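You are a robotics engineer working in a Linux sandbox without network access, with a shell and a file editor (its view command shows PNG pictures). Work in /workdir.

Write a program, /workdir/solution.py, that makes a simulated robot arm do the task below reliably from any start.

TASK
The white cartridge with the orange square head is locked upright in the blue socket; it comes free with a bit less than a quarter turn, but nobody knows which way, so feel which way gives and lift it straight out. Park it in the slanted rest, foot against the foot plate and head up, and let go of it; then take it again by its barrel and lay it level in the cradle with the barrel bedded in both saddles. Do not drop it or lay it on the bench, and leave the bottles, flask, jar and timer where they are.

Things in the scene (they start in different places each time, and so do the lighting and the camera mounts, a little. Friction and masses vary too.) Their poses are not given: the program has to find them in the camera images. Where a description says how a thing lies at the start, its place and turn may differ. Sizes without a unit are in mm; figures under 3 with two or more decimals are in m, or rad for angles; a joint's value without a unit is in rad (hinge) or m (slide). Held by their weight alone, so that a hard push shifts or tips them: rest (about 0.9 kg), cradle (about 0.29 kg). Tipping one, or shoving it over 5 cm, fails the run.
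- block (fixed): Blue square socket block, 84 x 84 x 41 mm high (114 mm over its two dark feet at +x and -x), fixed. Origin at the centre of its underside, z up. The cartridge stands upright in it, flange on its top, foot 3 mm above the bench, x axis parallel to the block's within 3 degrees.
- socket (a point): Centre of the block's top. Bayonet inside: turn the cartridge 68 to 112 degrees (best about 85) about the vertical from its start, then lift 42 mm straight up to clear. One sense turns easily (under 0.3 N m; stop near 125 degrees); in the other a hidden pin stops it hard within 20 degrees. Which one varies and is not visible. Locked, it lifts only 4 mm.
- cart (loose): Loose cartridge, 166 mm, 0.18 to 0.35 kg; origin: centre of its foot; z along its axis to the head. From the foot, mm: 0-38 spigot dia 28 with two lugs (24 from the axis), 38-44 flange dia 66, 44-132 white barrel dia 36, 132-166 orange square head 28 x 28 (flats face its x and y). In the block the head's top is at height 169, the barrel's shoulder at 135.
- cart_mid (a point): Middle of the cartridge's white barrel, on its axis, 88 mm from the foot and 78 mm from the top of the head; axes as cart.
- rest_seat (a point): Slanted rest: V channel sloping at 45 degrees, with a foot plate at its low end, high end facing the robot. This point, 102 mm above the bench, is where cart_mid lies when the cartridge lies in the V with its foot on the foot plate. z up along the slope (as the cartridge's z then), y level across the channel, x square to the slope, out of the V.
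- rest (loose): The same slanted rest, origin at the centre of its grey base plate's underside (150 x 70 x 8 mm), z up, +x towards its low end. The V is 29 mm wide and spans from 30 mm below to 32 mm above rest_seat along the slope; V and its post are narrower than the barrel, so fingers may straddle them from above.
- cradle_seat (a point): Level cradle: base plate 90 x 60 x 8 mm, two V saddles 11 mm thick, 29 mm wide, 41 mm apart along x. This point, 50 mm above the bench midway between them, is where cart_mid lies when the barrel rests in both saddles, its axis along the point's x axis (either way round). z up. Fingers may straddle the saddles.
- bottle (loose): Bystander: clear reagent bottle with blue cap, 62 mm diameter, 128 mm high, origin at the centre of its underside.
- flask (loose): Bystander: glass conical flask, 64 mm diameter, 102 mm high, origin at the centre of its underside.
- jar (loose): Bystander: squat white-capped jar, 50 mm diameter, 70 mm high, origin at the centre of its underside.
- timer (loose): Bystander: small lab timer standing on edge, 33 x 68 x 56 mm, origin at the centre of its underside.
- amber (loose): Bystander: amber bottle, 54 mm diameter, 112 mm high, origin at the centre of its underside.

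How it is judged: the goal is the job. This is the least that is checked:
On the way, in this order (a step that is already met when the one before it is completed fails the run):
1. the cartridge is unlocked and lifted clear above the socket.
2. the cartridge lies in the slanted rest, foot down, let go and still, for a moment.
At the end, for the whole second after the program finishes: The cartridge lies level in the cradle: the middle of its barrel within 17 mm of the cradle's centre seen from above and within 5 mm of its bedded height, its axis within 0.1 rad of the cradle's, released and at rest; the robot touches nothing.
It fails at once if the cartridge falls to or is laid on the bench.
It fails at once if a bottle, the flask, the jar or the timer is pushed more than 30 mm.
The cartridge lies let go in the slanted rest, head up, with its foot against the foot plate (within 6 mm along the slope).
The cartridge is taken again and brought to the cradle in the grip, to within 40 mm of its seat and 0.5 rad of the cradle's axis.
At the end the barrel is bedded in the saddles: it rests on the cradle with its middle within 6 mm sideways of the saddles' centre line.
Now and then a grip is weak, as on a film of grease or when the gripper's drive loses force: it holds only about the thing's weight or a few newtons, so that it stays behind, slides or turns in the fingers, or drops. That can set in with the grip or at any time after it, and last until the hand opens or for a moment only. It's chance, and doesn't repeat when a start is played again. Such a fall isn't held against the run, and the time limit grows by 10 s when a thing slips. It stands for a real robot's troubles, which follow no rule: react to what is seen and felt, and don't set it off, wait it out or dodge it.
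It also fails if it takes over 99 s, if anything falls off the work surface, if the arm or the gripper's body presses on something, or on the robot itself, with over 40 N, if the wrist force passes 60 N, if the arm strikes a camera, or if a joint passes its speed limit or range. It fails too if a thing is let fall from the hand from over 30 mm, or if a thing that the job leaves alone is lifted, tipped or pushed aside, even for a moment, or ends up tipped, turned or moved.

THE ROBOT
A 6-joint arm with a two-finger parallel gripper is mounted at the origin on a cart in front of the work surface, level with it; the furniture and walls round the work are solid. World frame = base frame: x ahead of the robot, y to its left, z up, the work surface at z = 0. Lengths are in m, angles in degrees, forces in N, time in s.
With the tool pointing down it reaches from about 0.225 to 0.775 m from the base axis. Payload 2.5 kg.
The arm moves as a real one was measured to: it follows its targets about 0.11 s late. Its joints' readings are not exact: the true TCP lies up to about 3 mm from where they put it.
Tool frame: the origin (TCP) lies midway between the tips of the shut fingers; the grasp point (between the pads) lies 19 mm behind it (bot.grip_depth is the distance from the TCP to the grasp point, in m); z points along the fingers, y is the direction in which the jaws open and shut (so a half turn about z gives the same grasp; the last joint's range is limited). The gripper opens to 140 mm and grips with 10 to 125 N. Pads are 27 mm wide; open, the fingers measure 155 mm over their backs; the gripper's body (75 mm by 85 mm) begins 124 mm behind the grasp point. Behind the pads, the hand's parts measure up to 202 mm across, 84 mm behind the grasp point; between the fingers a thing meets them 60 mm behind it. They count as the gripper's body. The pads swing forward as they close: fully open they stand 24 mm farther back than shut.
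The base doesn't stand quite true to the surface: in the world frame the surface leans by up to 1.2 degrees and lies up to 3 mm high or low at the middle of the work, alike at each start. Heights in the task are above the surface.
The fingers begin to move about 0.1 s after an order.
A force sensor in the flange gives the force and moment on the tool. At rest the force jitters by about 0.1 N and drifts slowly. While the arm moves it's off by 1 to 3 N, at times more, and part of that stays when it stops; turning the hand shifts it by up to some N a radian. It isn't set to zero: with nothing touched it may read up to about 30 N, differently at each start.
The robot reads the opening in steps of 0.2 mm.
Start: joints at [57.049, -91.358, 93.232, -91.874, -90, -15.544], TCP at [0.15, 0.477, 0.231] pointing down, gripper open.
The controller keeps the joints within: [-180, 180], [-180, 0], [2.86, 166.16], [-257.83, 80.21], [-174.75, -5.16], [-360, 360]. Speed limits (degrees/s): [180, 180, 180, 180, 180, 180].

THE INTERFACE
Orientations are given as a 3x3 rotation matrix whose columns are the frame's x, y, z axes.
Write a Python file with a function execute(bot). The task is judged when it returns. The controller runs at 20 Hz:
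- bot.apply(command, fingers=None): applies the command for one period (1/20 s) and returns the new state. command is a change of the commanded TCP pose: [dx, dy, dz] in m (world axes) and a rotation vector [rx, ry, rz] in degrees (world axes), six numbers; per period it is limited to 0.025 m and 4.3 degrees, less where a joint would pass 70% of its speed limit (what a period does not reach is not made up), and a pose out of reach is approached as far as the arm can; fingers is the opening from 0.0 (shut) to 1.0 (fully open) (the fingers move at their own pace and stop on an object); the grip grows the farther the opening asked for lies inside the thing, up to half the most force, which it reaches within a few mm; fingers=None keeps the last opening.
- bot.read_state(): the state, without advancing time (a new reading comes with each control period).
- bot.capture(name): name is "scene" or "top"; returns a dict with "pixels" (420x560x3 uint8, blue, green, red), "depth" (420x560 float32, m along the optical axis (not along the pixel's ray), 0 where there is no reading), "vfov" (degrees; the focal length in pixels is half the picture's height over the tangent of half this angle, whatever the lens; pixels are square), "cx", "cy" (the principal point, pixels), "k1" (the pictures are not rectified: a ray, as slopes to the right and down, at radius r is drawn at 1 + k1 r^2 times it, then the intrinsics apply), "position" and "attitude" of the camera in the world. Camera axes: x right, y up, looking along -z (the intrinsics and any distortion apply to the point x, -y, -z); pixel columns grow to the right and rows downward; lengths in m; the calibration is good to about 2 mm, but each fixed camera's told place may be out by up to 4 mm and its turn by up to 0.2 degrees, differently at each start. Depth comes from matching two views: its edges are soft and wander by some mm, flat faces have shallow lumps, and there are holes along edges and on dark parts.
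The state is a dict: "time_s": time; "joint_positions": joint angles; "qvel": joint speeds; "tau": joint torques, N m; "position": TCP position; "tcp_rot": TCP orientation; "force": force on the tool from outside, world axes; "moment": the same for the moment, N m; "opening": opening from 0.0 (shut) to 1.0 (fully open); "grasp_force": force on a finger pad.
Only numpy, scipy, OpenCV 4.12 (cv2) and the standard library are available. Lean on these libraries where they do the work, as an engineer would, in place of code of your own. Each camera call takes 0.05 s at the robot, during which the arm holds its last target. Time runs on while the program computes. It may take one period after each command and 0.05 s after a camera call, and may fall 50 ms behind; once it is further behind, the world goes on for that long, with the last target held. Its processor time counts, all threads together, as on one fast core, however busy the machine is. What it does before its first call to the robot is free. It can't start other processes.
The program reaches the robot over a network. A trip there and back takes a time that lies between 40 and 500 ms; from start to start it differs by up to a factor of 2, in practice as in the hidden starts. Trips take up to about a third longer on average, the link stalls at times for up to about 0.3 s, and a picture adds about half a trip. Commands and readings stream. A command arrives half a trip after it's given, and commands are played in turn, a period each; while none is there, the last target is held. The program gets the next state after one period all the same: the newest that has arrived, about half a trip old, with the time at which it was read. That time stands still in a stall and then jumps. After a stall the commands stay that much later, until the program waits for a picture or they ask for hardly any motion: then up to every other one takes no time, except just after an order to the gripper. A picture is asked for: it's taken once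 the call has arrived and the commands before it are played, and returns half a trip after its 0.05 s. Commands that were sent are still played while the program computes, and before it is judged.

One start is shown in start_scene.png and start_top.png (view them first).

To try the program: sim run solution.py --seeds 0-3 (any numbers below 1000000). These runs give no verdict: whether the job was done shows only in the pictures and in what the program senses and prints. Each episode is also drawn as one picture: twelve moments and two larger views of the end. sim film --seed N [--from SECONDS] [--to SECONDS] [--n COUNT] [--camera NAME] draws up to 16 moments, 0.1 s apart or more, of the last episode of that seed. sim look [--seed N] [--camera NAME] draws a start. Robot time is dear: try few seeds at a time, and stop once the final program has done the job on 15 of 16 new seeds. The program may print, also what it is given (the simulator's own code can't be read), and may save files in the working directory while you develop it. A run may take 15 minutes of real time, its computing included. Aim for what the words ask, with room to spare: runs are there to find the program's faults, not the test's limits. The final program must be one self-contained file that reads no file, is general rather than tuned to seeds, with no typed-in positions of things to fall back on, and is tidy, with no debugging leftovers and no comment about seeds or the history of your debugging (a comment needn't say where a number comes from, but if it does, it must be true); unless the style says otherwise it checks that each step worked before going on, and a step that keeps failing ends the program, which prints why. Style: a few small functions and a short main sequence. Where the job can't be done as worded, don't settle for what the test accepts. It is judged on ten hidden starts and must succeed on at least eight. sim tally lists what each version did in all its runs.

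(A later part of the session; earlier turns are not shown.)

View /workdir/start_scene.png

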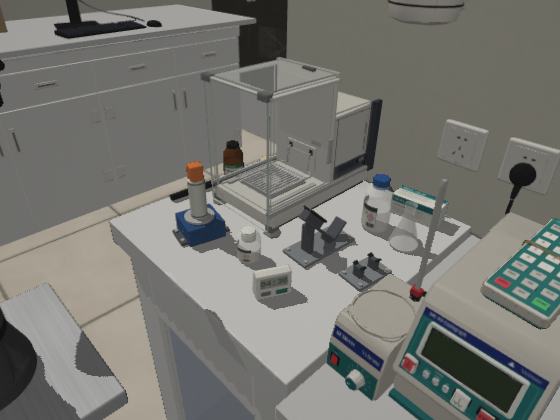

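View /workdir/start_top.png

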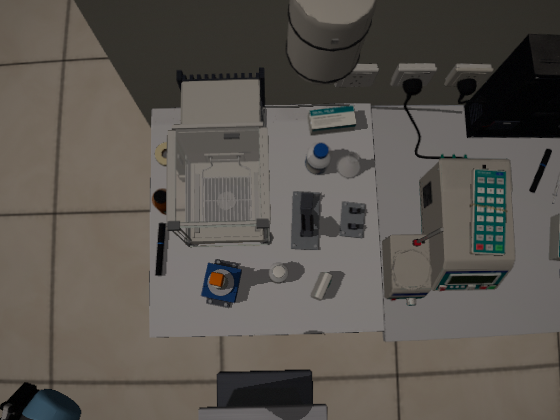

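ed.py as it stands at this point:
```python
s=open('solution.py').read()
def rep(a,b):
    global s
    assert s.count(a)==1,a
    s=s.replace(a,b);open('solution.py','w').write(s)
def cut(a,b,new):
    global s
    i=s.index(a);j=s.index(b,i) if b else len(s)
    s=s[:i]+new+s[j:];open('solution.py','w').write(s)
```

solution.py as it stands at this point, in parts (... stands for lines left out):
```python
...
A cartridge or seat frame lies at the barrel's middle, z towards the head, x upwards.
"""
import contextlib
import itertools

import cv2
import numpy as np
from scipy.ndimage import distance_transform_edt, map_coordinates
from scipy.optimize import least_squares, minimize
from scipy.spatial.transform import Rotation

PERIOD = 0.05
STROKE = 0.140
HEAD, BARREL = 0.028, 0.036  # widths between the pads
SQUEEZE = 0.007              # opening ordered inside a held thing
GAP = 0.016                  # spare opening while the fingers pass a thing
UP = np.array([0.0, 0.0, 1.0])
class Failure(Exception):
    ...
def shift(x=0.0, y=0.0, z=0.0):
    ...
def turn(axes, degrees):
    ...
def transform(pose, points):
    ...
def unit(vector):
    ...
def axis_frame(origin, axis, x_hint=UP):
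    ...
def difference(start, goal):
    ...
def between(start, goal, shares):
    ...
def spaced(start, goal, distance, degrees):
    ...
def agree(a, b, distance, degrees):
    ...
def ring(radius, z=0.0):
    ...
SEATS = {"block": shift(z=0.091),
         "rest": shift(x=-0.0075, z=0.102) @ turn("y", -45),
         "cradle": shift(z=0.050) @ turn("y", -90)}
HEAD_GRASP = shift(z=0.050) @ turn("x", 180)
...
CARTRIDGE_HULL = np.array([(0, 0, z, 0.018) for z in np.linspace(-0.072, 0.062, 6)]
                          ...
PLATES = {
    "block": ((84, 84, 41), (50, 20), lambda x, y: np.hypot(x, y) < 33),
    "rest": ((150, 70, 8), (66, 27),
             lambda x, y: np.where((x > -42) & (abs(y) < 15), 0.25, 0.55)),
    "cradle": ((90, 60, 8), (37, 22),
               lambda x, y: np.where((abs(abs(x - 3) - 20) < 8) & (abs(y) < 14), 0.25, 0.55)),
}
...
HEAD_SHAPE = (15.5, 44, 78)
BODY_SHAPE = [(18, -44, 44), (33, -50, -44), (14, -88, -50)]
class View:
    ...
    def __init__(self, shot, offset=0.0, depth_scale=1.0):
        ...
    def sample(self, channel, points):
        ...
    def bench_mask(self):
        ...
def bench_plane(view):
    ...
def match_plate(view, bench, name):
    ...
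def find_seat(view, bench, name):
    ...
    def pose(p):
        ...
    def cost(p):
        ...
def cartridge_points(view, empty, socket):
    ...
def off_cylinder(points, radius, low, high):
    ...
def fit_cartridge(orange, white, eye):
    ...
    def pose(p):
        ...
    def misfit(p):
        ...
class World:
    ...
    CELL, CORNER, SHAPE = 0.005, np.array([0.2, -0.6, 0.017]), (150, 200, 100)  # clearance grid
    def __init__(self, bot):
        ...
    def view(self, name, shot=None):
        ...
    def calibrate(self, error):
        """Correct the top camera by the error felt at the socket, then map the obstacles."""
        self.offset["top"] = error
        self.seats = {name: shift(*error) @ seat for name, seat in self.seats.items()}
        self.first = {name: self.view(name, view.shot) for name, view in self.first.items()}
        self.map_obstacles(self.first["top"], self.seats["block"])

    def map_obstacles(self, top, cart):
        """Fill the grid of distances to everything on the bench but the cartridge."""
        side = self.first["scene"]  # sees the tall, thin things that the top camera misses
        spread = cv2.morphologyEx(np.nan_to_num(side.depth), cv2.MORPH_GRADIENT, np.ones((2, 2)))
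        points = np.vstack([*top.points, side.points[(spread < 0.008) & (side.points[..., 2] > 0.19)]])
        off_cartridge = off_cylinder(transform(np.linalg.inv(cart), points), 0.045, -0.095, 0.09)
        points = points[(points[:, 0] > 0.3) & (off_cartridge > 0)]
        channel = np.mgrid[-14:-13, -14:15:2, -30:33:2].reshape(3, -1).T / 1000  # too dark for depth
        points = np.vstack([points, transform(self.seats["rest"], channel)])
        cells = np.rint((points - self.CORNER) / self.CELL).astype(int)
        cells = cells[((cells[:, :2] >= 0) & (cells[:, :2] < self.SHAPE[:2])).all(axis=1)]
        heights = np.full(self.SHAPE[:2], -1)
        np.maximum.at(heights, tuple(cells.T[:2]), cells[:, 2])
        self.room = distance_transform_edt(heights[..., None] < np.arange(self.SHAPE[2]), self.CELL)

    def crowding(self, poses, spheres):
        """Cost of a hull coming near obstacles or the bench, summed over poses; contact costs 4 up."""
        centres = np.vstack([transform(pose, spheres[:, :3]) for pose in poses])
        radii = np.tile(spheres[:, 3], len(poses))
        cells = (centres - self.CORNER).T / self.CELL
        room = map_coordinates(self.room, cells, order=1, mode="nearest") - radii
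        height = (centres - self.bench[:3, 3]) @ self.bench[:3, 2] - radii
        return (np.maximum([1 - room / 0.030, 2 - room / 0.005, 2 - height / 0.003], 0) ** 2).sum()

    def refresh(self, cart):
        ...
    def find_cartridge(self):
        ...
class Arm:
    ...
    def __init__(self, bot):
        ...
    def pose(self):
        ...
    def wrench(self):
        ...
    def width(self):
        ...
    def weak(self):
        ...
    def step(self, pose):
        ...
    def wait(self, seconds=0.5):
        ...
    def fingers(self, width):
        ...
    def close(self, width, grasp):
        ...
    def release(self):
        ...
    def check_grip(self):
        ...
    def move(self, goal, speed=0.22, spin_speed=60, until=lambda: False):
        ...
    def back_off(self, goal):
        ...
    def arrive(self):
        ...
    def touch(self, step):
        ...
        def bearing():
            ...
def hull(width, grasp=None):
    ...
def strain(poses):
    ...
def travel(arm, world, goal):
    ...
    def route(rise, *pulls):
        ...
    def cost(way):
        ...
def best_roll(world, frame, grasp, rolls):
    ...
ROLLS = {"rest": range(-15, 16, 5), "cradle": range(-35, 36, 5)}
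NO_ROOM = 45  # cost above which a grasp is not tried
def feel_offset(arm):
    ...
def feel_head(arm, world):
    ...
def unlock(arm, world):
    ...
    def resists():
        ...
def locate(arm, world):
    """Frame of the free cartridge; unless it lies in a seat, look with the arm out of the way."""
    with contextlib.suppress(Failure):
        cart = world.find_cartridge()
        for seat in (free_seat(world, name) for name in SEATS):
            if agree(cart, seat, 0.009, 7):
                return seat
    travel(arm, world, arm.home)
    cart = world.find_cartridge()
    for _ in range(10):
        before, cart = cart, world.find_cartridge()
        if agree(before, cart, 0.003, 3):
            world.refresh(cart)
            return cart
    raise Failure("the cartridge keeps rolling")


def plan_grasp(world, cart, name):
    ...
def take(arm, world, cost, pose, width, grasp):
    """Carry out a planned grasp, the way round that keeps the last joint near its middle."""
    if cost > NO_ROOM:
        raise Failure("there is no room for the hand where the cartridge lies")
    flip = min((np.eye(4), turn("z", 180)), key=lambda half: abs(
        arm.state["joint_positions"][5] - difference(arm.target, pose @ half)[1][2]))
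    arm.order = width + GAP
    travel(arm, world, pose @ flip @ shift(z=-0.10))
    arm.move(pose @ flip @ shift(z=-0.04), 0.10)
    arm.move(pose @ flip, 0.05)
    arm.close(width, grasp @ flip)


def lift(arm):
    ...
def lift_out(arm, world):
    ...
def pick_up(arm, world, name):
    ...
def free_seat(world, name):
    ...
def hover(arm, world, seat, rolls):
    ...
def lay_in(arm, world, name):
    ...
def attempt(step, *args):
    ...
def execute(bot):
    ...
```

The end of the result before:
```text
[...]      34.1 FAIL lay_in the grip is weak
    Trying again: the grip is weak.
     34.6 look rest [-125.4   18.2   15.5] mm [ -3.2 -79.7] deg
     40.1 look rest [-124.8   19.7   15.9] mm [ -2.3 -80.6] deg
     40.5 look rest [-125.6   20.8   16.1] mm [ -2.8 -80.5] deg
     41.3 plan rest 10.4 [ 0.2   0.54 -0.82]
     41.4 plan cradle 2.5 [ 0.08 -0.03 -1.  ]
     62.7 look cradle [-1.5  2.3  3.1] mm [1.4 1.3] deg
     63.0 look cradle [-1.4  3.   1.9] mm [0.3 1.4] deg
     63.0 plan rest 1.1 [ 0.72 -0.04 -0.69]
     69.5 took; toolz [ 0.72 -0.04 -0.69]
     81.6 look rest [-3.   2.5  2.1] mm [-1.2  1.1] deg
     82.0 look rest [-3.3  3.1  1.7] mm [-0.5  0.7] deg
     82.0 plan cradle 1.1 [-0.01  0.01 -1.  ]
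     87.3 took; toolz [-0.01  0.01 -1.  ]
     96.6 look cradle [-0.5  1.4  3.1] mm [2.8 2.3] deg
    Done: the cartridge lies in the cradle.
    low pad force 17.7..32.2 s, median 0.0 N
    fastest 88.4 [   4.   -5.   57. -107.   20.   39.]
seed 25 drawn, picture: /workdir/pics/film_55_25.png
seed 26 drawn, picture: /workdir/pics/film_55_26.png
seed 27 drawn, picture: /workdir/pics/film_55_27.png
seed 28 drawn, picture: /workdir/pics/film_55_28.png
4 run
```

```bash
cd /workdir; python3 - <<'E'
from ed import *
rep('distance_transform_edt, map_coordinates','distance_transform_edt, map_coordinates, maximum_filter')
cut('    def map_obstacles','    def crowding','''    def height_map(self, points):
        """Highest grid level that points reach over each cell, leaving out the parked arm."""
        cells = np.rint((points[points[:, 0] > 0.3] - self.CORNER) / self.CELL).astype(int)
        cells = cells[((cells[:, :2] >= 0) & (cells[:, :2] < self.SHAPE[:2])).all(axis=1)]
        heights = np.full(self.SHAPE[:2], -1)
        np.maximum.at(heights, tuple(cells.T[:2]), cells[:, 2])
        return heights

    def map_obstacles(self, top, cart):
        """Fill the grid of distances to everything on the bench but the cartridge."""
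        points = top.points.reshape(-1, 3)
        local = 1000 * transform(np.linalg.inv(cart), points)
        off = np.min([off_cylinder(local, *part) for part in (HEAD_SHAPE, *BODY_SHAPE)], axis=0)
        points = points[off > 10 + 17 * abs(cart[2, 2])]  # depth smears wider round an upright one
        channel = np.mgrid[-14:-13, -14:15:2, -30:33:2].reshape(3, -1).T / 1000  # too dark for depth
        heights = self.height_map(np.vstack([points, transform(self.seats["rest"], channel)]))
        # The side camera adds the tall, thin things that the top camera misses.
        side = self.first["scene"]
        spread = cv2.morphologyEx(np.nan_to_num(side.depth), cv2.MORPH_GRADIENT, np.ones((2, 2)))
        tall = self.height_map(side.points[(spread < 0.008) & (side.points[..., 2] > 0.19)])
        heights = np.where(tall > maximum_filter(heights, 7) + 2, tall, heights)
        self.room = distance_transform_edt(heights[..., None] < np.arange(self.SHAPE[2]), self.CELL)
        self.mapped_cart = cart

''')
rep('''unless it lies in a seat, look with the arm out of the way."""''','''if it lies somewhere new, look with the arm out of the way."""''')
rep('''        for seat in (free_seat(world, name) for name in SEATS):
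            if agree(cart, seat, 0.009, 7):
                return seat''','''        for known in [free_seat(world, name) for name in SEATS] + [world.mapped_cart]:
            if agree(cart, known, 0.009, 7):
                return known''')
rep('arm.move(pose @ flip @ shift(z=-0.04), 0.10)\n    arm.move(pose @ flip, 0.05)','arm.move(pose @ flip @ shift(z=-0.05), 0.12)\n    arm.move(pose @ flip, 0.04)')
E
python3 plan_test.py | grep -v step; cat solution.py
```

```text
36 (22mm 4.3s cpu0.26) cost 1.0 13 (23mm 2.2s cpu0.19) pick 49 (28mm 1.4s cpu0.23) lay 20 11 0.6 [ 63.3  -7.9 -77. ] [ 604.7 -249.5] rod 292
66 (20mm 4.2s cpu0.26) cost 0.5 13 (43mm 3.2s cpu0.23) pick 33 (28mm 1.4s cpu0.23) lay 47 26 0.0 [ 64.   -1.7 -76.8] [ 669.4 -253.2] rod 287
75 (21mm 3.4s cpu0.25) cost 3.6 14 (80mm 2.3s cpu0.25) pick 55 (18mm 1.5s cpu0.22) lay 23 10 3.0 [ 64.2  28.6 -71.1] [659.  -80.9] rod 287
59 (20mm 4.2s cpu0.24) cost 0.8 13 (30mm 3.4s cpu0.25) pick 27 (29mm 1.4s cpu0.27) lay 17 24 0.4 [ 57.8 -30.  -75.9] [ 618.9 -278.7] rod 292
53 (20mm 4.2s cpu0.27) cost 0.7 13 (42mm 3.3s cpu0.22) pick 28 (28mm 1.4s cpu0.18) lay 36 28 0.0 [ 63.1  -8.2 -77.1] [ 621.2 -237.6] rod 297
27 (17mm 4.1s cpu0.22) cost 0.9 13 (27mm 2.9s cpu0.21) pick 29 (30mm 1.4s cpu0.21) lay 31 16 0.3 [ 62.6 -13.7 -76.8] [ 629.1 -248.7] rod 297
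31 (29mm 3.9s cpu0.23) cost 0.5 13 (25mm 2.2s cpu0.24) pick 43 (29mm 1.4s cpu0.23) lay 31 24 0.0 [ 63.8  -2.6 -77. ] [ 654.4 -241.6] rod 292
54 (28mm 3.8s cpu0.26) cost 2.5 13 (76mm 2.2s cpu0.24) pick 52 (13mm 1.4s cpu0.22) lay 18 13 2.1 [ 68.2  22.5 -69.6] [637.3 -97.1] rod 292
66 (12mm 4.8s cpu0.35) cost 1.0 13 (25mm 3.0s cpu0.29) pick 21 (29mm 1.4s cpu0.31) lay 37 21 0.1 [ 62.  -15.5 -76.9] [ 640.1 -233. ] rod 292
25 (21mm 4.0s cpu0.28) cost 0.7 13 (46mm 3.2s cpu0.22) pick 32 (28mm 1.4s cpu0.23) lay 28 26 0.1 [ 59.4 -23.7 -76.9] [ 621.3 -254.2] rod 297
52 (25mm 3.5s cpu0.28) cost 5.9 12 (75mm 2.1s cpu0.21) pick 50 (15mm 1.6s cpu0.23) lay 20 6 5.4 [ 70.6  30.1 -64.1] [602.2 -76.3] rod 292
69 (29mm 3.4s cpu0.24) cost 3.1 14 (73mm 2.3s cpu0.20) pick 57 (15mm 1.4s cpu0.23) lay 22 7 2.5 [ 60.8  17.5 -77.5] [654.6 -96.2] rod 297
52 (20mm 3.6s cpu0.23) cost 2.1 15 (43mm 3.4s cpu0.23) pick 18 (30mm 1.4s cpu0.19) lay 37 21 0.2 [ 48.8  -8.  -86.9] [ 611.9 -246.5] rod 287
39 (12mm 4.5s cpu0.24) cost 15.7 8 (21mm 3.7s cpu0.22) pick 5 (15mm 1.6s cpu0.21) lay 34 24 0.1 [ 62.3 -13.6 -77. ] [ 570.5 -234.9] rod 297
16 (28mm 3.5s cpu0.23) cost 0.6 12 (71mm 2.1s cpu0.22) pick 52 (24mm 1.4s cpu0.22) lay 29 22 0.1 [ 69.  -12.1 -71.3] [ 644.5 -140.4] rod 292
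61 (22mm 3.5s cpu0.28) cost 2.2 14 (82mm 2.2s cpu0.20) pick 56 (13mm 1.4s cpu0.19) lay 17 17 1.6 [ 59.1  23.6 -77.1] [655.8 -89.6] rod 292
62 (26mm 2.4s cpu0.26) cost 1.9 14 (83mm 2.2s cpu0.23) pick 57 (24mm 1.4s cpu0.23) lay 22 15 1.3 [ 59.6  21.8 -77.3] [655.7 -89.3] rod 287
38 (28mm 2.5s cpu0.25) cost 0.7 13 (78mm 2.2s cpu0.21) pick 53 (20mm 1.4s cpu0.22) lay 28 20 0.3 [ 65.    6.1 -75.8] [ 678.5 -127.4] rod 292
26 (13mm 4.7s cpu0.27) cost 1.2 14 (34mm 3.3s cpu0.25) pick 20 (29mm 1.4s cpu0.32) lay 54 25 0.0 [ 56.5  -5.5 -82.3] [ 635.2 -223.3] rod 292
58 (21mm 3.0s cpu0.33) cost 1.9 14 (78mm 2.3s cpu0.24) pick 56 (18mm 1.4s cpu0.28) lay 19 9 1.3 [ 59.7  11.5 -79.4] [ 654.3 -104. ] rod 297
"""Unlock a cartridge, park it in the slanted rest, regrip it and bed it in the cradle.

Poses are 4x4 matrices; lengths are in m and angles in degrees unless marked.
A cartridge or seat frame lies at the barrel's middle, z towards the head, x upwards.
"""
import contextlib
import itertools

import cv2
import numpy as np
from scipy.ndimage import distance_transform_edt, map_coordinates, maximum_filter
from scipy.optimize import least_squares, minimize
from scipy.spatial.transform import Rotation

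PERIOD = 0.05
STROKE = 0.140
HEAD, BARREL = 0.028, 0.036  # widths between the pads
SQUEEZE = 0.007              # opening ordered inside a held thing
GAP = 0.016                  # spare opening while the fingers pass a thing
UP = np.array([0.0, 0.0, 1.0])


class Failure(Exception):
    """A step did not work; the message says why."""


# ---------------------------------------------------------------- geometry

def shift(x=0.0, y=0.0, z=0.0):
    pose = np.eye(4)
    pose[:3, 3] = x, y, z
    return pose


def turn(axes, degrees):
    pose = np.eye(4)
    pose[:3, :3] = Rotation.from_euler(axes, degrees, degrees=True).as_matrix()
    return pose


def transform(pose, points):
    return points @ pose[:3, :3].T + pose[:3, 3]


def unit(vector):
    return vector / np.linalg.norm(vector)


def axis_frame(origin, axis, x_hint=UP):
    z = unit(axis)
    y = unit(np.cross(z, x_hint))
    return np.vstack([np.c_[np.cross(y, z), y, z, origin], [0, 0, 0, 1]])


def difference(start, goal):
    """Translation and rotation vector from one pose to another, in world axes."""
    spin = Rotation.from_matrix(goal[:3, :3] @ start[:3, :3].T)
    return goal[:3, 3] - start[:3, 3], spin.as_rotvec(degrees=True)


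def between(start, goal, shares):
    """The poses at the given shares of the straight way from start to goal."""
    step, spin = difference(start, goal)
    poses = np.tile(start, (len(shares), 1, 1))
    poses[:, :3, 3] += np.outer(shares, step)
    turns = Rotation.from_rotvec(np.outer(shares, spin), degrees=True)
    poses[:, :3, :3] = turns.as_matrix() @ start[:3, :3]
    return poses


def spaced(start, goal, distance, degrees):
    """Poses that lead from start to goal in steps no larger than given."""
    count = int(max(np.linalg.norm(difference(start, goal), axis=1) / [distance, degrees])) + 1
    return between(start, goal, np.arange(1, count + 1) / count)


def agree(a, b, distance, degrees):
    """Whether two cartridge frames match; along the axis, 1.5 times the distance is allowed."""
    relative = np.linalg.inv(b) @ a
    x, y, z = relative[:3, 3]
    return max(np.hypot(x, y), abs(z) / 1.5) < distance and relative[2, 2] > np.cos(np.radians(degrees))


def ring(radius, z=0.0):
    angles = np.arange(8) * np.pi / 4
    return np.c_[radius * np.cos(angles), radius * np.sin(angles), np.full(8, z)]


# Where the cartridge lies in each fixture, and the tool's pose on its head.
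SEATS = {"block": shift(z=0.091),
         "rest": shift(x=-0.0075, z=0.102) @ turn("y", -45),
         "cradle": shift(z=0.050) @ turn("y", -90)}
HEAD_GRASP = shift(z=0.050) @ turn("x", 180)
# A hull is a set of spheres (x, y, z, radius) that stands for a body when planning.
CARTRIDGE_HULL = np.array([(0, 0, z, 0.018) for z in np.linspace(-0.072, 0.062, 6)]
                          + [(*point, 0.003) for point in ring(0.030, -0.047)])


# ------------------------------------------------------------------ vision

# Each fixture from above, in mm: length, width and height of its plate, place of
# its four screw heads, and its shade at (x, y) with the bench's as 1.
PLATES = {
    "block": ((84, 84, 41), (50, 20), lambda x, y: np.hypot(x, y) < 33),
    "rest": ((150, 70, 8), (66, 27),
             lambda x, y: np.where((x > -42) & (abs(y) < 15), 0.25, 0.55)),
    "cradle": ((90, 60, 8), (37, 22),
               lambda x, y: np.where((abs(abs(x - 3) - 20) < 8) & (abs(y) < 14), 0.25, 0.55)),
}
# The cartridge as cylinders, in mm: radius and span along the axis.
HEAD_SHAPE = (15.5, 44, 78)
BODY_SHAPE = [(18, -44, 44), (33, -50, -44), (14, -88, -50)]


class View:
    """One picture, with a world point for each pixel (nan where there is no depth)."""

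    def __init__(self, shot, offset=0.0, depth_scale=1.0):
        self.shot = shot
        self.eye = shot["position"] + offset
        self.image = shot["pixels"].astype(np.float32)
        self.grey = self.image.mean(axis=2)
        self.focal = len(self.image) / 2 / np.tan(np.radians(shot["vfov"]) / 2)
        rows, cols = np.indices(self.grey.shape)
        x, y = (cols - shot["cx"]) / self.focal, (rows - shot["cy"]) / self.focal
        bend, scale = shot["k1"] * (x * x + y * y), 1.0
        for _ in range(5):
            scale = 1 + bend / scale ** 2
        rays = np.dstack([x / scale, -y / scale, -np.ones_like(x)]) @ shot["attitude"].T
        self.depth = np.where(shot["depth"] > 0, shot["depth"] * depth_scale, np.nan)
        self.points = self.eye + rays * self.depth[..., None]

    def sample(self, channel, points):
        """Values of an image channel where world points appear."""
        local = (points - self.eye) @ self.shot["attitude"]
        x, y = -local[..., 0] / local[..., 2], local[..., 1] / local[..., 2]
        scale = self.focal * (1 + self.shot["k1"] * (x * x + y * y))
        pixels = [y * scale + self.shot["cy"], x * scale + self.shot["cx"]]
        return map_coordinates(channel, pixels, order=1, mode="nearest")

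    def bench_mask(self):
        x, y, z = np.moveaxis(self.points, 2, 0)
        return (abs(z) < 0.015) & (abs(x - 0.55) < 0.3) & (abs(y) < 0.28)


def bench_plane(view):
    """Coefficients of z = a x + b y + c for the work surface."""
    x, y, z = view.points[view.bench_mask()][::4].T
    return least_squares(lambda w: w[0] * x + w[1] * y + w[2] - z, [0, 0, np.median(z)],
                         loss="cauchy", f_scale=0.002).x


def match_plate(view, bench, name):
    """Template search over the arm's reach: score, x, y and yaw of a fixture on the bench."""
    (length, width, height), _, shade = PLATES[name]
    x, y = np.mgrid[-length / 2 - 9:length / 2 + 10:2, -width / 2 - 9:width / 2 + 10:2]
    template = np.float32(np.where((abs(x) < length / 2) & (abs(y) < width / 2), shade(x, y), 1))
    channel = view.grey
    if name == "block":
        blue, _, red = cv2.split(view.image)
        channel = np.minimum((red - blue) / (red + blue + 20), 0.1) + view.grey / 2000
    x, y = np.mgrid[190:910:2, -360:360:2]
    plan = view.sample(channel, transform(bench, np.dstack([x, y, 0 * x + height]) / 1000))
    matches = []
    for yaw in range(-90, 90, 3):
        warp = cv2.getRotationMatrix2D((len(plan) / 2,) * 2, -yaw, 1)
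        turned = cv2.warpAffine(plan, warp, plan.shape, borderMode=cv2.BORDER_REPLICATE)
        _, score, _, corner = cv2.minMaxLoc(cv2.matchTemplate(turned, template, cv2.TM_CCOEFF_NORMED))
        centre = corner + (np.array(template.shape[::-1]) - 1) / 2
        col, row = cv2.invertAffineTransform(warp) @ [*centre, 1]
        matches.append((score, (x[0, 0] + 2 * row) / 1000, (y[0, 0] + 2 * col) / 1000, yaw))
    return max(matches)


def find_seat(view, bench, name):
    """A fixture's seat frame, refined on its bright screw heads; None if it is not in sight."""
    score, x, y, yaw = match_plate(view, bench, name)
    along, across = PLATES[name][1]
    screws = np.array([[[i * along, j * across, 10]] for i in (1, -1) for j in (1, -1)])
    probes = np.array([screws + ring(1.5), screws + ring(5.8)]) / 1000
    light = np.log(view.grey + 5)

    def pose(p):
        return bench @ shift(p[0], p[1]) @ turn("z", p[2])

    def cost(p):
        screw, around = view.sample(light, transform(pose(p), probes))
        return np.tanh((around - screw) / 0.2).mean()

    yaws = (yaw, yaw - np.copysign(90, yaw)) if name == "block" else (yaw,)
    guess = min(([x, y, angle] for angle in yaws), key=cost)
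    simplex = guess + np.vstack([np.zeros(3), np.diag([0.0015, 0.0015, 1.5])])
    fit = minimize(cost, guess, method="Nelder-Mead",
                   options={"initial_simplex": simplex, "xatol": 0.01})
    return pose(fit.x) @ SEATS[name] if score > 0.65 and fit.fun < -0.3 else None


def cartridge_points(view, empty, socket):
    """Orange and white points that the first picture lacks or that stand over the socket."""
    blue, green, red = cv2.split(view.image / np.median(empty.image[empty.bench_mask()], axis=0))
    x, y, z = np.moveaxis(view.points - socket[:3, 3], 2, 0)
    new = (view.depth < np.nan_to_num(empty.depth, nan=np.inf) - 0.010) & (view.points[..., 2] > 0.005)
    new |= (np.hypot(x, y) < 0.035) & (z > -0.04)
    orange = (red > 0.25) & (blue < 0.7 * red) & (green > blue + 0.05 * red) & (green < 0.87 * red)
    white = (blue > 0.38) & (abs(red - blue) < 0.25 * blue)
    kernel = np.ones((3, 3), np.uint8)
    return [view.points[cv2.erode(np.uint8(new & colour), kernel) > 0] for colour in (orange, white)]


def off_cylinder(points, radius, low, high):
    """Signed distance of points from a cylinder about the z axis."""
    sides = np.c_[np.hypot(points[:, 0], points[:, 1]) - radius,
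                  np.maximum(low - points[:, 2], points[:, 2] - high)]
    return np.linalg.norm(np.maximum(sides, 0), axis=1) + np.minimum(sides.max(axis=1), 0)


def fit_cartridge(orange, white, eye):
    """Cartridge frame that puts the orange points on its head and the white on its body."""
    if len(orange) < 8:
        raise Failure("the cartridge's head is not in sight")
    head = np.median(orange, axis=0)
    reach = np.linalg.norm(white - head, axis=1)
    white = white[(reach > 0.02) & (reach < 0.165)]
    if len(white) < 40:
        raise Failure("the cartridge's barrel is not in sight")
    rays = white - head
    down_axis = max(map(unit, rays[::10]), key=lambda d: np.sum(
        (np.linalg.norm(np.cross(rays, d), axis=1) < 0.02) & (abs(rays @ d - 0.06) < 0.045)))
    guess = axis_frame(head + 0.061 * down_axis + 0.014 * unit(head - eye), -down_axis)

    def pose(p):
        return guess @ shift(*p[:3] / 1000) @ turn("xy", p[3:])

    def misfit(p):
        on_head, on_body = (1000 * transform(np.linalg.inv(pose(p)), part) for part in (orange, white))
        return np.r_[off_cylinder(on_head, *HEAD_SHAPE),
                     np.min([off_cylinder(on_body, *part) for part in BODY_SHAPE], axis=0)]

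    cart = pose(least_squares(misfit, np.zeros(5), loss="cauchy", f_scale=3, max_nfev=40).x)
    return axis_frame(cart[:3, 3], cart[:3, 2])


class World:
    """What the cameras tell: the bench, the seats, the obstacles and the cartridge."""

    CELL, CORNER, SHAPE = 0.005, np.array([0.2, -0.6, 0.017]), (150, 200, 100)  # clearance grid

    def __init__(self, bot):
        self.bot = bot
        self.first = {name: View(bot.capture(name)) for name in ("top", "scene")}
        planes = {name: bench_plane(view) for name, view in self.first.items()}
        plane = (planes["top"] + 2 * planes["scene"]) / 3
        self.bench = shift(z=plane[2]) @ turn("xy", np.degrees([plane[1], -plane[0]]))
        self.offset = {name: np.zeros(3) for name in planes}
        self.depth_scale = {name: 1 + (planes[name] - plane) @ [0.55, 0, 1] / view.eye[2]
                            for name, view in self.first.items()}
        self.seats = {name: find_seat(self.first["top"], self.bench, name) for name in SEATS}
        for name, seat in self.seats.items():
            if seat is None:
                raise Failure(f"the {name} is not in sight")

    def view(self, name, shot=None):
        return View(shot or self.bot.capture(name), self.offset[name], self.depth_scale[name])

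    def calibrate(self, error):
        """Correct the top camera by the error felt at the socket, then map the obstacles."""
        self.offset["top"] = error
        self.seats = {name: shift(*error) @ seat for name, seat in self.seats.items()}
        self.first = {name: self.view(name, view.shot) for name, view in self.first.items()}
        self.map_obstacles(self.first["top"], self.seats["block"])

    def height_map(self, points):
        """Highest grid level that points reach over each cell, leaving out the parked arm."""
< truncated lines 294-360 >
...rray([self.state["force"], self.state["moment"]])

    @property
    def width(self):
        return self.state["opening"] * STROKE

    @property
    def weak(self):
        return self.state["grasp_force"] < 35

    def step(self, pose):
        command = np.concatenate(difference(self.target, pose))
        self.state = self.bot.apply(command, self.order / STROKE)
        self.target = pose

    def wait(self, seconds=0.5):
        """Hold still until the readings are that much newer; return the settled wrench."""
        end, readings = self.state["time_s"] + seconds, []
        while self.state["time_s"] < end or len(readings) < seconds / PERIOD:
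            self.step(self.target)
            readings.append(self.wrench)
        return np.mean(readings[-3:], axis=0)

    def fingers(self, width):
        """Ease the fingers to an opening."""
        for order in np.linspace(self.order, width, 9)[1:]:
            self.order = order
            self.step(self.target)
        self.wait()

    def close(self, width, grasp):
        self.fingers(width - SQUEEZE)
        self.grasp = grasp
        self.check_grip()

    def release(self):
        """Open the fingers and draw them back."""
        self.grasp = None
        self.fingers(self.order + SQUEEZE + GAP)
        self.move(self.target @ shift(z=-0.09), 0.12)

    def check_grip(self):
        if self.grasp is not None and self.width < self.order + 0.002:
            self.grasp = None
            raise Failure("the cartridge is not in the fingers")

    def move(self, goal, speed=0.22, spin_speed=60, until=lambda: False):
        """Move straight to goal; return True if until() stopped the move."""
        start, force = self.target, self.wrench[0]
        seconds = max(np.linalg.norm(difference(start, goal), axis=1) / [speed, spin_speed])
        pace = np.convolve(np.ones(int(seconds / PERIOD) + 1), np.ones(5))
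        for pose in between(start, goal, np.cumsum(pace) / pace.sum()):
            self.step(pose)
            self.check_grip()
            if until():
                return True
            push = self.wrench[0] - force
            if np.linalg.norm(push) > 20:
                self.back_off(shift(*0.004 * unit(push)) @ self.pose)
                self.wait()
                raise Failure("the hand or the cartridge ran into something")
        return False

    def back_off(self, goal):
        """Return to a nearby pose as fast as the controller allows."""
        for pose in spaced(self.target, goal, 0.012, 3.5):
            self.step(pose)

    def arrive(self):
        """Let the arm catch up with its target, and make up what the controller cut short."""
        goal = self.target
        for _ in range(30):
            if (np.linalg.norm(difference(self.pose, goal), axis=1) < [0.001, 0.3]).all():
                return
            self.step(goal)
        self.target = self.pose
        self.move(goal, 0.05, 20)

    def touch(self, step):
        """Creep by step; stop and return True where the held cartridge bears on something."""
        free, direction = self.wait()[0], unit(step)
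        loads = [0.0]

        def bearing():
            loads.append((free - self.wrench[0]) @ direction)
            return min(loads[-2:]) > 1.5

        touched = self.move(shift(*step) @ self.target, 0.004, until=bearing)
        if touched:
            self.back_off(shift(*-0.0004 * direction) @ self.pose)
        return touched


def hull(width, grasp=None):
    """Hull of the hand at an opening and of the cartridge it holds, in the tool frame."""
    half = width / 2
    outline = [(half + 0.008, 0), (half + 0.013, -0.035),
               *np.linspace((half + 0.031, -0.072), (0.067, -0.162), 5)]
    fingers = [(x, side * y, z, 0) for y, z in outline for side in (1, -1) for x in (-0.014, 0.014)]
    body = [(0, 0, -z, np.interp(z, (0.10, 0.16, 0.30, 0.35), (0.025, 0.04, 0.04, 0.05)))
            for z in np.arange(0.10, 0.40, 0.025)]
    if grasp is None:
        return np.array(fingers + body)
    held = np.c_[transform(np.linalg.inv(grasp), CARTRIDGE_HULL[:, :3]), CARTRIDGE_HULL[:, 3]]
    return np.vstack([fingers, body, held])


def strain(poses):
    """Cost of the worst tool pose that leans far over or nears the ends of the wrist's reach."""
    poses = np.asarray(poses)
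    x, y, z = (poses[:, :3, 3] - 0.35 * poses[:, :3, 2]).T
    lean = np.degrees(np.arccos(np.clip(-poses[:, 2, 2], -1, 1)))
    radius = np.hypot(x, y)
    excess = [(lean - 55) / 10, (np.hypot(radius, z - 0.16) - 0.83) / 0.01, (0.28 - radius) / 0.02]
    return (np.maximum(excess, 0) ** 2).sum(axis=0).max()


def travel(arm, world, goal):
    """Go to goal by the shortest clear way, rising or swinging towards the base as needed."""
    start, shape = arm.target, hull(arm.order, arm.grasp)

    def route(rise, *pulls):
        height = max(start[2, 3], goal[2, 3]) + rise
        up, over = (shift(z=height - pose[2, 3]) @ pose for pose in (start, goal))
        return [up, shift(x=-pulls[0]) @ up, shift(x=-pulls[1]) @ over, over, goal]

    def cost(way):
        poses = np.vstack([spaced(a, b, 0.015, 5) for a, b in zip([start] + way, way)])
        return world.crowding(np.unique(poses.round(6), axis=0), shape) + strain(poses) + len(poses) / 20

    pulls = (0, 0.08, 0.16, 0.24)
    ways = [route(*choice) for choice in itertools.product((0, 0.04, 0.08, 0.14), pulls, pulls)]
    for pose in min(ways, key=cost):
        if not np.allclose(pose, arm.target):
            arm.move(pose)
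    arm.arrive()


def best_roll(world, frame, grasp, rolls):
    """Cost and tool pose of the roll about the cartridge's axis that leaves the hand most room."""
    shape = hull(BARREL + GAP)
    options = []
    for roll in rolls:
        pose = frame @ turn("z", roll) @ grasp
        poses = [pose, pose @ shift(z=-0.05), shift(z=0.05) @ pose]
        options.append((world.crowding(poses, shape) + strain(poses) + (roll / 25) ** 2, pose))
    return min(options, key=lambda option: option[0])


# ----------------------------------------------------------------- the job

# Rolls of the hand about the barrel at which the fingers still straddle each support.
ROLLS = {"rest": range(-15, 16, 5), "cradle": range(-35, 36, 5)}
NO_ROOM = 45  # cost above which a grasp is not tried


def feel_offset(arm):
    """Close slowly until a pad meets the head; return the head's offset along the jaws."""
    free = arm.wait()[1]
    while arm.width > HEAD - 0.003:
        arm.order = max(arm.order - 0.0008, HEAD - SQUEEZE)
        arm.step(arm.target)
        tipping = (free - arm.wrench[1]) @ arm.target[:3, 0]
        if abs(tipping) > 0.05 or arm.state["grasp_force"] > 3 or arm.width < HEAD:
            return np.sign(tipping) * max(arm.width - HEAD, 0) / 2 * arm.target[:3, 1]
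    raise Failure("the fingers did not meet the cartridge's head")


def feel_head(arm, world):
    """Feel both pairs of the head's flats; return how far it stands from where it was seen."""
    seen = world.seats["block"] @ HEAD_GRASP
    error = np.zeros(3)
    arm.order = 0.050
    arm.move(seen @ turn("z", -90) @ shift(z=-0.06))
    for angle in (-90, 0):
        arm.move(shift(*error) @ seen @ turn("z", angle), 0.1)
        arm.order = 0.046
        error = error + feel_offset(arm)
        arm.order = 0.058
        arm.wait(0.2)
    return error


def unlock(arm, world):
    """Grip the head and turn it in the sense that gives, until the bayonet is open."""
    grip = world.seats["block"] @ HEAD_GRASP
    arm.move(grip, 0.06)
    arm.close(HEAD, HEAD_GRASP)
    torques = []

    def resists():
        # The sensor's zero wanders as the hand turns, so only a steep change means the pin.
        torques.append(arm.wrench[1, 2])
        return np.ptp(torques[-8:]) > 0.55 or arm.width > HEAD + 0.0015

    for sense in (1, -1):
        torques.clear()
        if not (arm.move(grip @ turn("z", 32 * sense), spin_speed=20, until=resists)
                or arm.move(grip @ turn("z", 87 * sense), spin_speed=40, until=resists)):
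            return
        arm.back_off(shift(*difference(arm.pose, grip)[0]) @ arm.pose)
        arm.move(grip)
        arm.wait(0.3)
    arm.release()
    raise Failure("the cartridge turns neither way")


def locate(arm, world):
    """Frame of the free cartridge; if it lies somewhere new, look with the arm out of the way."""
    with contextlib.suppress(Failure):
        cart = world.find_cartridge()
        for known in [free_seat(world, name) for name in SEATS] + [world.mapped_cart]:
            if agree(cart, known, 0.009, 7):
                return known
    travel(arm, world, arm.home)
    cart = world.find_cartridge()
    for _ in range(10):
        before, cart = cart, world.find_cartridge()
        if agree(before, cart, 0.003, 3):
            world.refresh(cart)
            return cart
    raise Failure("the cartridge keeps rolling")


def plan_grasp(world, cart, name):
    """Cost, tool pose, width and grasp: by the head if upright, else by the barrel to suit a seat."""
    if cart[2, 2] > 0.95:
        upright = axis_frame(cart[:3, 3], cart[:3, 2], world.seats["block"][:3, 1])
        return 0, upright @ HEAD_GRASP, HEAD, HEAD_GRASP
    seat, options = free_seat(world, name), []
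    centre = np.linalg.inv(seat) @ world.seats[name]  # keeps the pads between the saddles
    # The hand leans from square to the barrel towards the head; its tips pass the axis by depth.
    steepest = np.degrees(np.arcsin(max(cart[2, 2], seat[2, 2])))
    for lean, (depth, penalty) in itertools.product(range(-10, 51, 5), ((0.017, 0), (0.011, 3))):
        grasp = centre @ turn("y", -90 - lean) @ shift(z=depth)
        here, pose = best_roll(world, cart, grasp, ROLLS["rest"])
        there, _ = best_roll(world, seat, grasp, ROLLS[name])
        options.append((here + there + penalty + ((lean + 5 - steepest) / 20) ** 2, pose, BARREL, grasp))
    return min(options, key=lambda option: option[0])


def take(arm, world, cost, pose, width, grasp):
    """Carry out a planned grasp, the way round that keeps the last joint near its middle."""
    if cost > NO_ROOM:
        raise Failure("there is no room for the hand where the cartridge lies")
    flip = min((np.eye(4), turn("z", 180)), key=lambda half: abs(
        arm.state["joint_positions"][5] - difference(arm.target, pose @ half)[1][2]))
    arm.order = width + GAP
    travel(arm, world, pose @ flip @ shift(z=-0.10))
    arm.move(pose @ flip @ shift(z=-0.05), 0.12)
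    arm.move(pose @ flip, 0.04)
    arm.close(width, grasp @ flip)


def lift(arm):
    """Lift the cartridge off its support; set it back and let go if the grip turns out weak."""
    start = arm.target
    axis = (start @ np.linalg.inv(arm.grasp))[:3, 2]
    step = 0.060 * axis if axis[2] > 0.95 else 0.023 * unit(UP - axis[2] * axis) + 0.028 * UP
    for share, speed in ((0.15, 0.012), (1, 0.05)):
        if arm.weak or arm.move(shift(*share * step) @ start, speed, until=lambda: arm.weak):
            if arm.move(start, 0.015, until=lambda: not arm.weak):
                arm.touch(difference(arm.target, start)[0] - 0.001 * UP)
            arm.release()
            raise Failure("the grip is weak")


def lift_out(arm, world):
    """Lift the unlocked cartridge clear of the socket, gripping it anew if need be."""
    if arm.grasp is None:
        take(arm, world, *plan_grasp(world, locate(arm, world), "rest"))
    lift(arm)


def pick_up(arm, world, name):
    """Pick the cartridge up for the named seat, by way of the cradle if it fell awkwardly."""
    cart = locate(arm, world)
    plan = plan_grasp(world, cart, name)
    detour = plan_grasp(world, cart, "cradle") if name == "rest" else plan
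    if plan[0] > detour[0] + 4 and not agree(cart, world.seats["cradle"], 0.010, 7):
        take(arm, world, *detour)
        lift(arm)
        attempt(lay_in, arm, world, "cradle")
        plan = plan_grasp(world, locate(arm, world), name)
    take(arm, world, *plan)
    lift(arm)


def free_seat(world, name):
    """The named seat; the cradle's is slid a little towards the head if the foot needs room."""
    slides = (0, 0.004, 0.008) if name == "cradle" else (0,)
    return min((world.seats[name] @ shift(z=slide) for slide in slides), key=lambda seat: round(
        world.crowding([shift(z=height) @ seat for height in (0, 0.03, 0.06)], CARTRIDGE_HULL)))


def hover(arm, world, seat, rolls):
    """Bring the cartridge over a seat, allowing for any slip; return the tool's seated pose."""
    for _ in range(3):
        goal = best_roll(world, seat, arm.grasp, rolls)[1]
        travel(arm, world, shift(*0.02 * seat[:3, 0] + 0.04 * UP) @ goal)
        expected = np.linalg.inv(arm.grasp)
        seen = np.linalg.inv(arm.target) @ world.find_cartridge()
        seen[1] = 0  # the pads leave it no play along the jaws
        seen = axis_frame(seen[:3, 3], seen[:3, 2], expected[:3, 0])
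        if agree(seen, expected, 0.007, 5):
            slid = (arm.grasp @ seen)[2, 3] / 2  # picture and grasp are about equally exact
            return shift(*-slid * seat[:3, 2]) @ goal
        arm.grasp = np.linalg.inv(seen)
    raise Failure("the cartridge keeps slipping in the fingers")


def lay_in(arm, world, name):
    """Lay the cartridge in the rest or the cradle, let go and check that it lies there."""
    if arm.grasp is None:
        pick_up(arm, world, name)
    if abs(arm.grasp[0, 1]) < 0.5 and arm.order < HEAD:
        # One pad goes under the head, so that the leaning cartridge cannot pivot between the pads.
        side = (arm.target @ np.linalg.inv(arm.grasp))[1, 0]
        arm.grasp = turn("z", np.copysign(90, side)) @ arm.grasp
    seat = free_seat(world, name)
    out, along = seat[:3, 0], seat[:3, 2]
    goal = hover(arm, world, seat, ROLLS[name])
    gaps = [0.012 * out, 0.007 * along] if name == "rest" else [0.012 * out]
    arm.move(shift(*sum(gaps)) @ goal, 0.05)
    for gap in gaps:
        arm.touch(-gap - 0.007 * unit(gap))
    if not agree(world.find_cartridge(), seat, 0.010, 8):
        arm.move(shift(*0.03 * out) @ arm.target, 0.05)
        raise Failure(f"the cartridge did not settle into the {name}")
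    arm.release()
    if not agree(world.find_cartridge(), seat, 0.008, 5.5):
        raise Failure(f"the cartridge does not lie true in the {name}")


def attempt(step, *args):
    """Run a step until it works; the fourth failure ends the job."""
    for _ in range(3):
        try:
            return step(*args)
        except Failure as why:
            print(f"Trying again: {why}.")
    return step(*args)


def execute(bot):
    cv2.setNumThreads(1)
    try:
        arm, world = Arm(bot), World(bot)
        world.calibrate(feel_head(arm, world))
        attempt(unlock, arm, world)
        attempt(lift_out, arm, world)
        attempt(lay_in, arm, world, "rest")
        attempt(lay_in, arm, world, "cradle")
        print("Done: the cartridge lies in the cradle.")
    except Failure as why:
        print(f"Stopped: {why}.")
```

```bash
cd /workdir; python3 - <<'E'
import pickle,glob,numpy as np
o=[]
for f in sorted(glob.glob('data/s*.pkl')):
    S=pickle.load(open(f,'rb'))['s']
    for a,b in zip(S[:230],S[1:230]):
        if abs(b[1]*140-58)<.01 and a[1]*140<47: o.append((round(a[0]['opening']*140,1),round(a[0]['grasp_force'],2)))
print(o)
E
```

```text
[(31.9, 0.25), (30.2, 0.26), (30.9, 0.22), (39.3, 0.47), (28.9, 0.19), (29.2, 0.21), (38.5, 0.45), (35.2, 0.44), (30.9, 0.24), (31.7, 0.44), (29.2, 0.16), (28.7, 0.04), (31.7, 0.3), (36.7, 0.31), (34.9, 0.19), (29.2, 0.26), (34.5, 0.41), (35.2, 0.45), (38.8, 0.15), (27.9, 5.55), (31.0, 0.26), (35.7, 0.15), (31.7, 0.23), (36.4, 0.31), (31.9, 0.4), (31.9, 0.48), (34.2, 0.24), (37.5, 0.19), (30.0, 0.25), (36.0, 0.6), (31.7, 0.23), (28.6, 0.44), (30.9, 0.33), (31.0, 0.36), (37.5, 0.38), (40.7, 0.22), (37.2, 0.26), (30.2, 0.31), (35.4, 0.33), (35.0, 0.24), (28.9, 0.51), (30.9, 0.25), (35.9, 0.28), (35.9, 0.31), (30.2, 0.3), (32.5, 0.35), (37.7, 0.4), (32.0, 0.32), (33.2, 0.19), (27.9, 5.99), (29.7, 0.45), (31.9, 0.36), (28.4, 0.42), (28.4, 0.35), (29.2, 0.28), (28.6, 0.19)]
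```

```bash
cd /workdir; python3 - <<'E'
from ed import *
cut('def feel_offset','def feel_head','''def feel_offset(arm):
    """Close slowly until a pad meets the head; return the head's offset along the jaws."""
    arm.order = 0.046
    arm.arrive()
    free = arm.wait(0.3)[1]
    while arm.width > HEAD - 0.003:
        before = arm.width
        arm.order = max(arm.order - 0.0008, HEAD - SQUEEZE)
        arm.step(arm.target)
        tipping = (free - arm.wrench[1]) @ arm.target[:3, 0]
        if arm.state["grasp_force"] > 0.02 and (abs(tipping) > 0.05 or arm.width < HEAD):
            slack = max((before + arm.width) / 2 - HEAD - 0.0005, 0)
            return np.sign(tipping) * slack / 2 * arm.target[:3, 1]
    raise Failure("the fingers did not meet the cartridge's head")


''')
rep('''        arm.order = 0.046
        error =''','''        error =''')
rep('''        arm.order = 0.058
''','''        arm.order = 0.058  # wide enough to turn round the head's corners
''')
rep('agree(seen, expected, 0.007, 5)','agree(seen, expected, 0.008, 5)')
rep('''def fit_cartridge(orange''','''def off_body(points):
    return np.min([off_cylinder(points, *part) for part in BODY_SHAPE], axis=0)


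def fit_cartridge(orange''')
rep('''        return np.r_[off_cylinder(on_head, *HEAD_SHAPE),
                     np.min([off_cylinder(on_body, *part) for part in BODY_SHAPE], axis=0)]''','''        return np.r_[off_cylinder(on_head, *HEAD_SHAPE), off_body(on_body)]''')
rep('np.min([off_cylinder(local, *part) for part in (HEAD_SHAPE, *BODY_SHAPE)], axis=0)','np.minimum(off_cylinder(local, *HEAD_SHAPE), off_body(local))')
rep(', summed over poses; contact costs 4 up."""',', summed over poses."""')
rep('''def axis_frame(origin, axis, x_hint=UP):
''','''def axis_frame(origin, axis, x_hint=UP):
    """Pose with z along the axis and x as near to the hint as it can be."""
''')
rep('''    def bench_mask(self):
''','''    def bench_mask(self):
        """Pixels that show the bare work surface in front of the robot."""
''')
rep('''    def __init__(self, bot):
        self.bot = bot
        self.first''','''    def __init__(self, bot):
        self.bot = bot
        self.room = self.mapped_cart = None
        self.first''')
E
sim run solution.py --seeds 100-115 | tee final.txt | grep -v -e drawn -e printed
```

```text
seed 100: ran (70.83 s, 1.12 s of it while the program computed)
  peaks (forces smoothed over 0.04 s; joint_speed as a share of its limit): {'wrist_N': 12.31, 'joint_speed': 0.51}
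    Trying again: the grip is weak.
    Trying again: the grip is weak.
    Done: the cartridge lies in the cradle.
seed 101: ran (57.35 s, 0.93 s of it while the program computed)
  peaks (forces smoothed over 0.04 s; joint_speed as a share of its limit): {'wrist_N': 5.97, 'joint_speed': 0.53}
    Trying again: the grip is weak.
    Done: the cartridge lies in the cradle.
seed 102: ran (56.75 s, 1.17 s of it while the program computed)
  peaks (forces smoothed over 0.04 s; joint_speed as a share of its limit): {'wrist_N': 4.92, 'joint_speed': 0.51}
    Trying again: the grip is weak.
    Done: the cartridge lies in the cradle.
seed 103: ran (61.53 s, 1.1 s of it while the program computed)
  peaks (forces smoothed over 0.04 s; joint_speed as a share of its limit): {'wrist_N': 8.66, 'joint_speed': 0.48}
    Trying again: the grip is weak.
    Done: the cartridge lies in the cradle.
seed 104: ran (53.05 s, 0.67 s of it while the program computed)
  peaks (forces smoothed over 0.04 s; joint_speed as a share of its limit): {'wrist_N': 12.88, 'joint_speed': 0.49}
    Done: the cartridge lies in the cradle.
seed 105: ran (52.48 s, 1.0 s of it while the program computed)
  peaks (forces smoothed over 0.04 s; joint_speed as a share of its limit): {'wrist_N': 10.41, 'joint_speed': 0.42}
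    Done: the cartridge lies in the cradle.
seed 106: ran (51.74 s, 0.97 s of it while the program computed)
  peaks (forces smoothed over 0.04 s; joint_speed as a share of its limit): {'wrist_N': 11.39, 'joint_speed': 0.51}
    Done: the cartridge lies in the cradle.
seed 107: ran (56.29 s, 0.97 s of it while the program computed)
  peaks (forces smoothed over 0.04 s; joint_speed as a share of its limit): {'wrist_N': 11.59, 'joint_speed': 0.47}
    Trying again: the grip is weak.
    Done: the cartridge lies in the cradle.
seed 108: ran (48.64 s, 0.72 s of it while the program computed)
  peaks (forces smoothed over 0.04 s; joint_speed as a share of its limit): {'wrist_N': 4.68, 'joint_speed': 0.51}
    Done: the cartridge lies in the cradle.
seed 109: ran (48.74 s, 1.03 s of it while the program computed)
  peaks (forces smoothed over 0.04 s; joint_speed as a share of its limit): {'wrist_N': 4.73, 'joint_speed': 0.58}
    Done: the cartridge lies in the cradle.
seed 110: ran (1.9 s, 0.26 s of it while the program computed)
  peaks (forces smoothed over 0.04 s; joint_speed as a share of its limit): {'wrist_N': 0.03, 'joint_speed': 0.0}
    Stopped: the rest is not in sight.
seed 111: ran (49.72 s, 1.29 s of it while the program computed)
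  peaks (forces smoothed over 0.04 s; joint_speed as a share of its limit): {'wrist_N': 5.07, 'joint_speed': 0.5}
    Done: the cartridge lies in the cradle.
seed 112: ran (51.52 s, 0.73 s of it while the program computed)
  peaks (forces smoothed over 0.04 s; joint_speed as a share of its limit): {'wrist_N': 7.97, 'joint_speed': 0.52}
    Done: the cartridge lies in the cradle.
seed 113: ran (50.03 s, 0.71 s of it while the program computed)
  peaks (forces smoothed over 0.04 s; joint_speed as a share of its limit): {'wrist_N': 6.96, 'joint_speed': 0.43}
    Done: the cartridge lies in the cradle.
seed 114: ran (50.28 s, 1.06 s of it while the program computed)
  peaks (forces smoothed over 0.04 s; joint_speed as a share of its limit): {'wrist_N': 6.27, 'joint_speed': 0.49}
    Done: the cartridge lies in the cradle.
seed 115: ran (49.5 s, 0.91 s of it while the program computed)
  peaks (forces smoothed over 0.04 s; joint_speed as a share of its limit): {'wrist_N': 9.04, 'joint_speed': 0.45}
    Done: the cartridge lies in the cradle.
16 run
```

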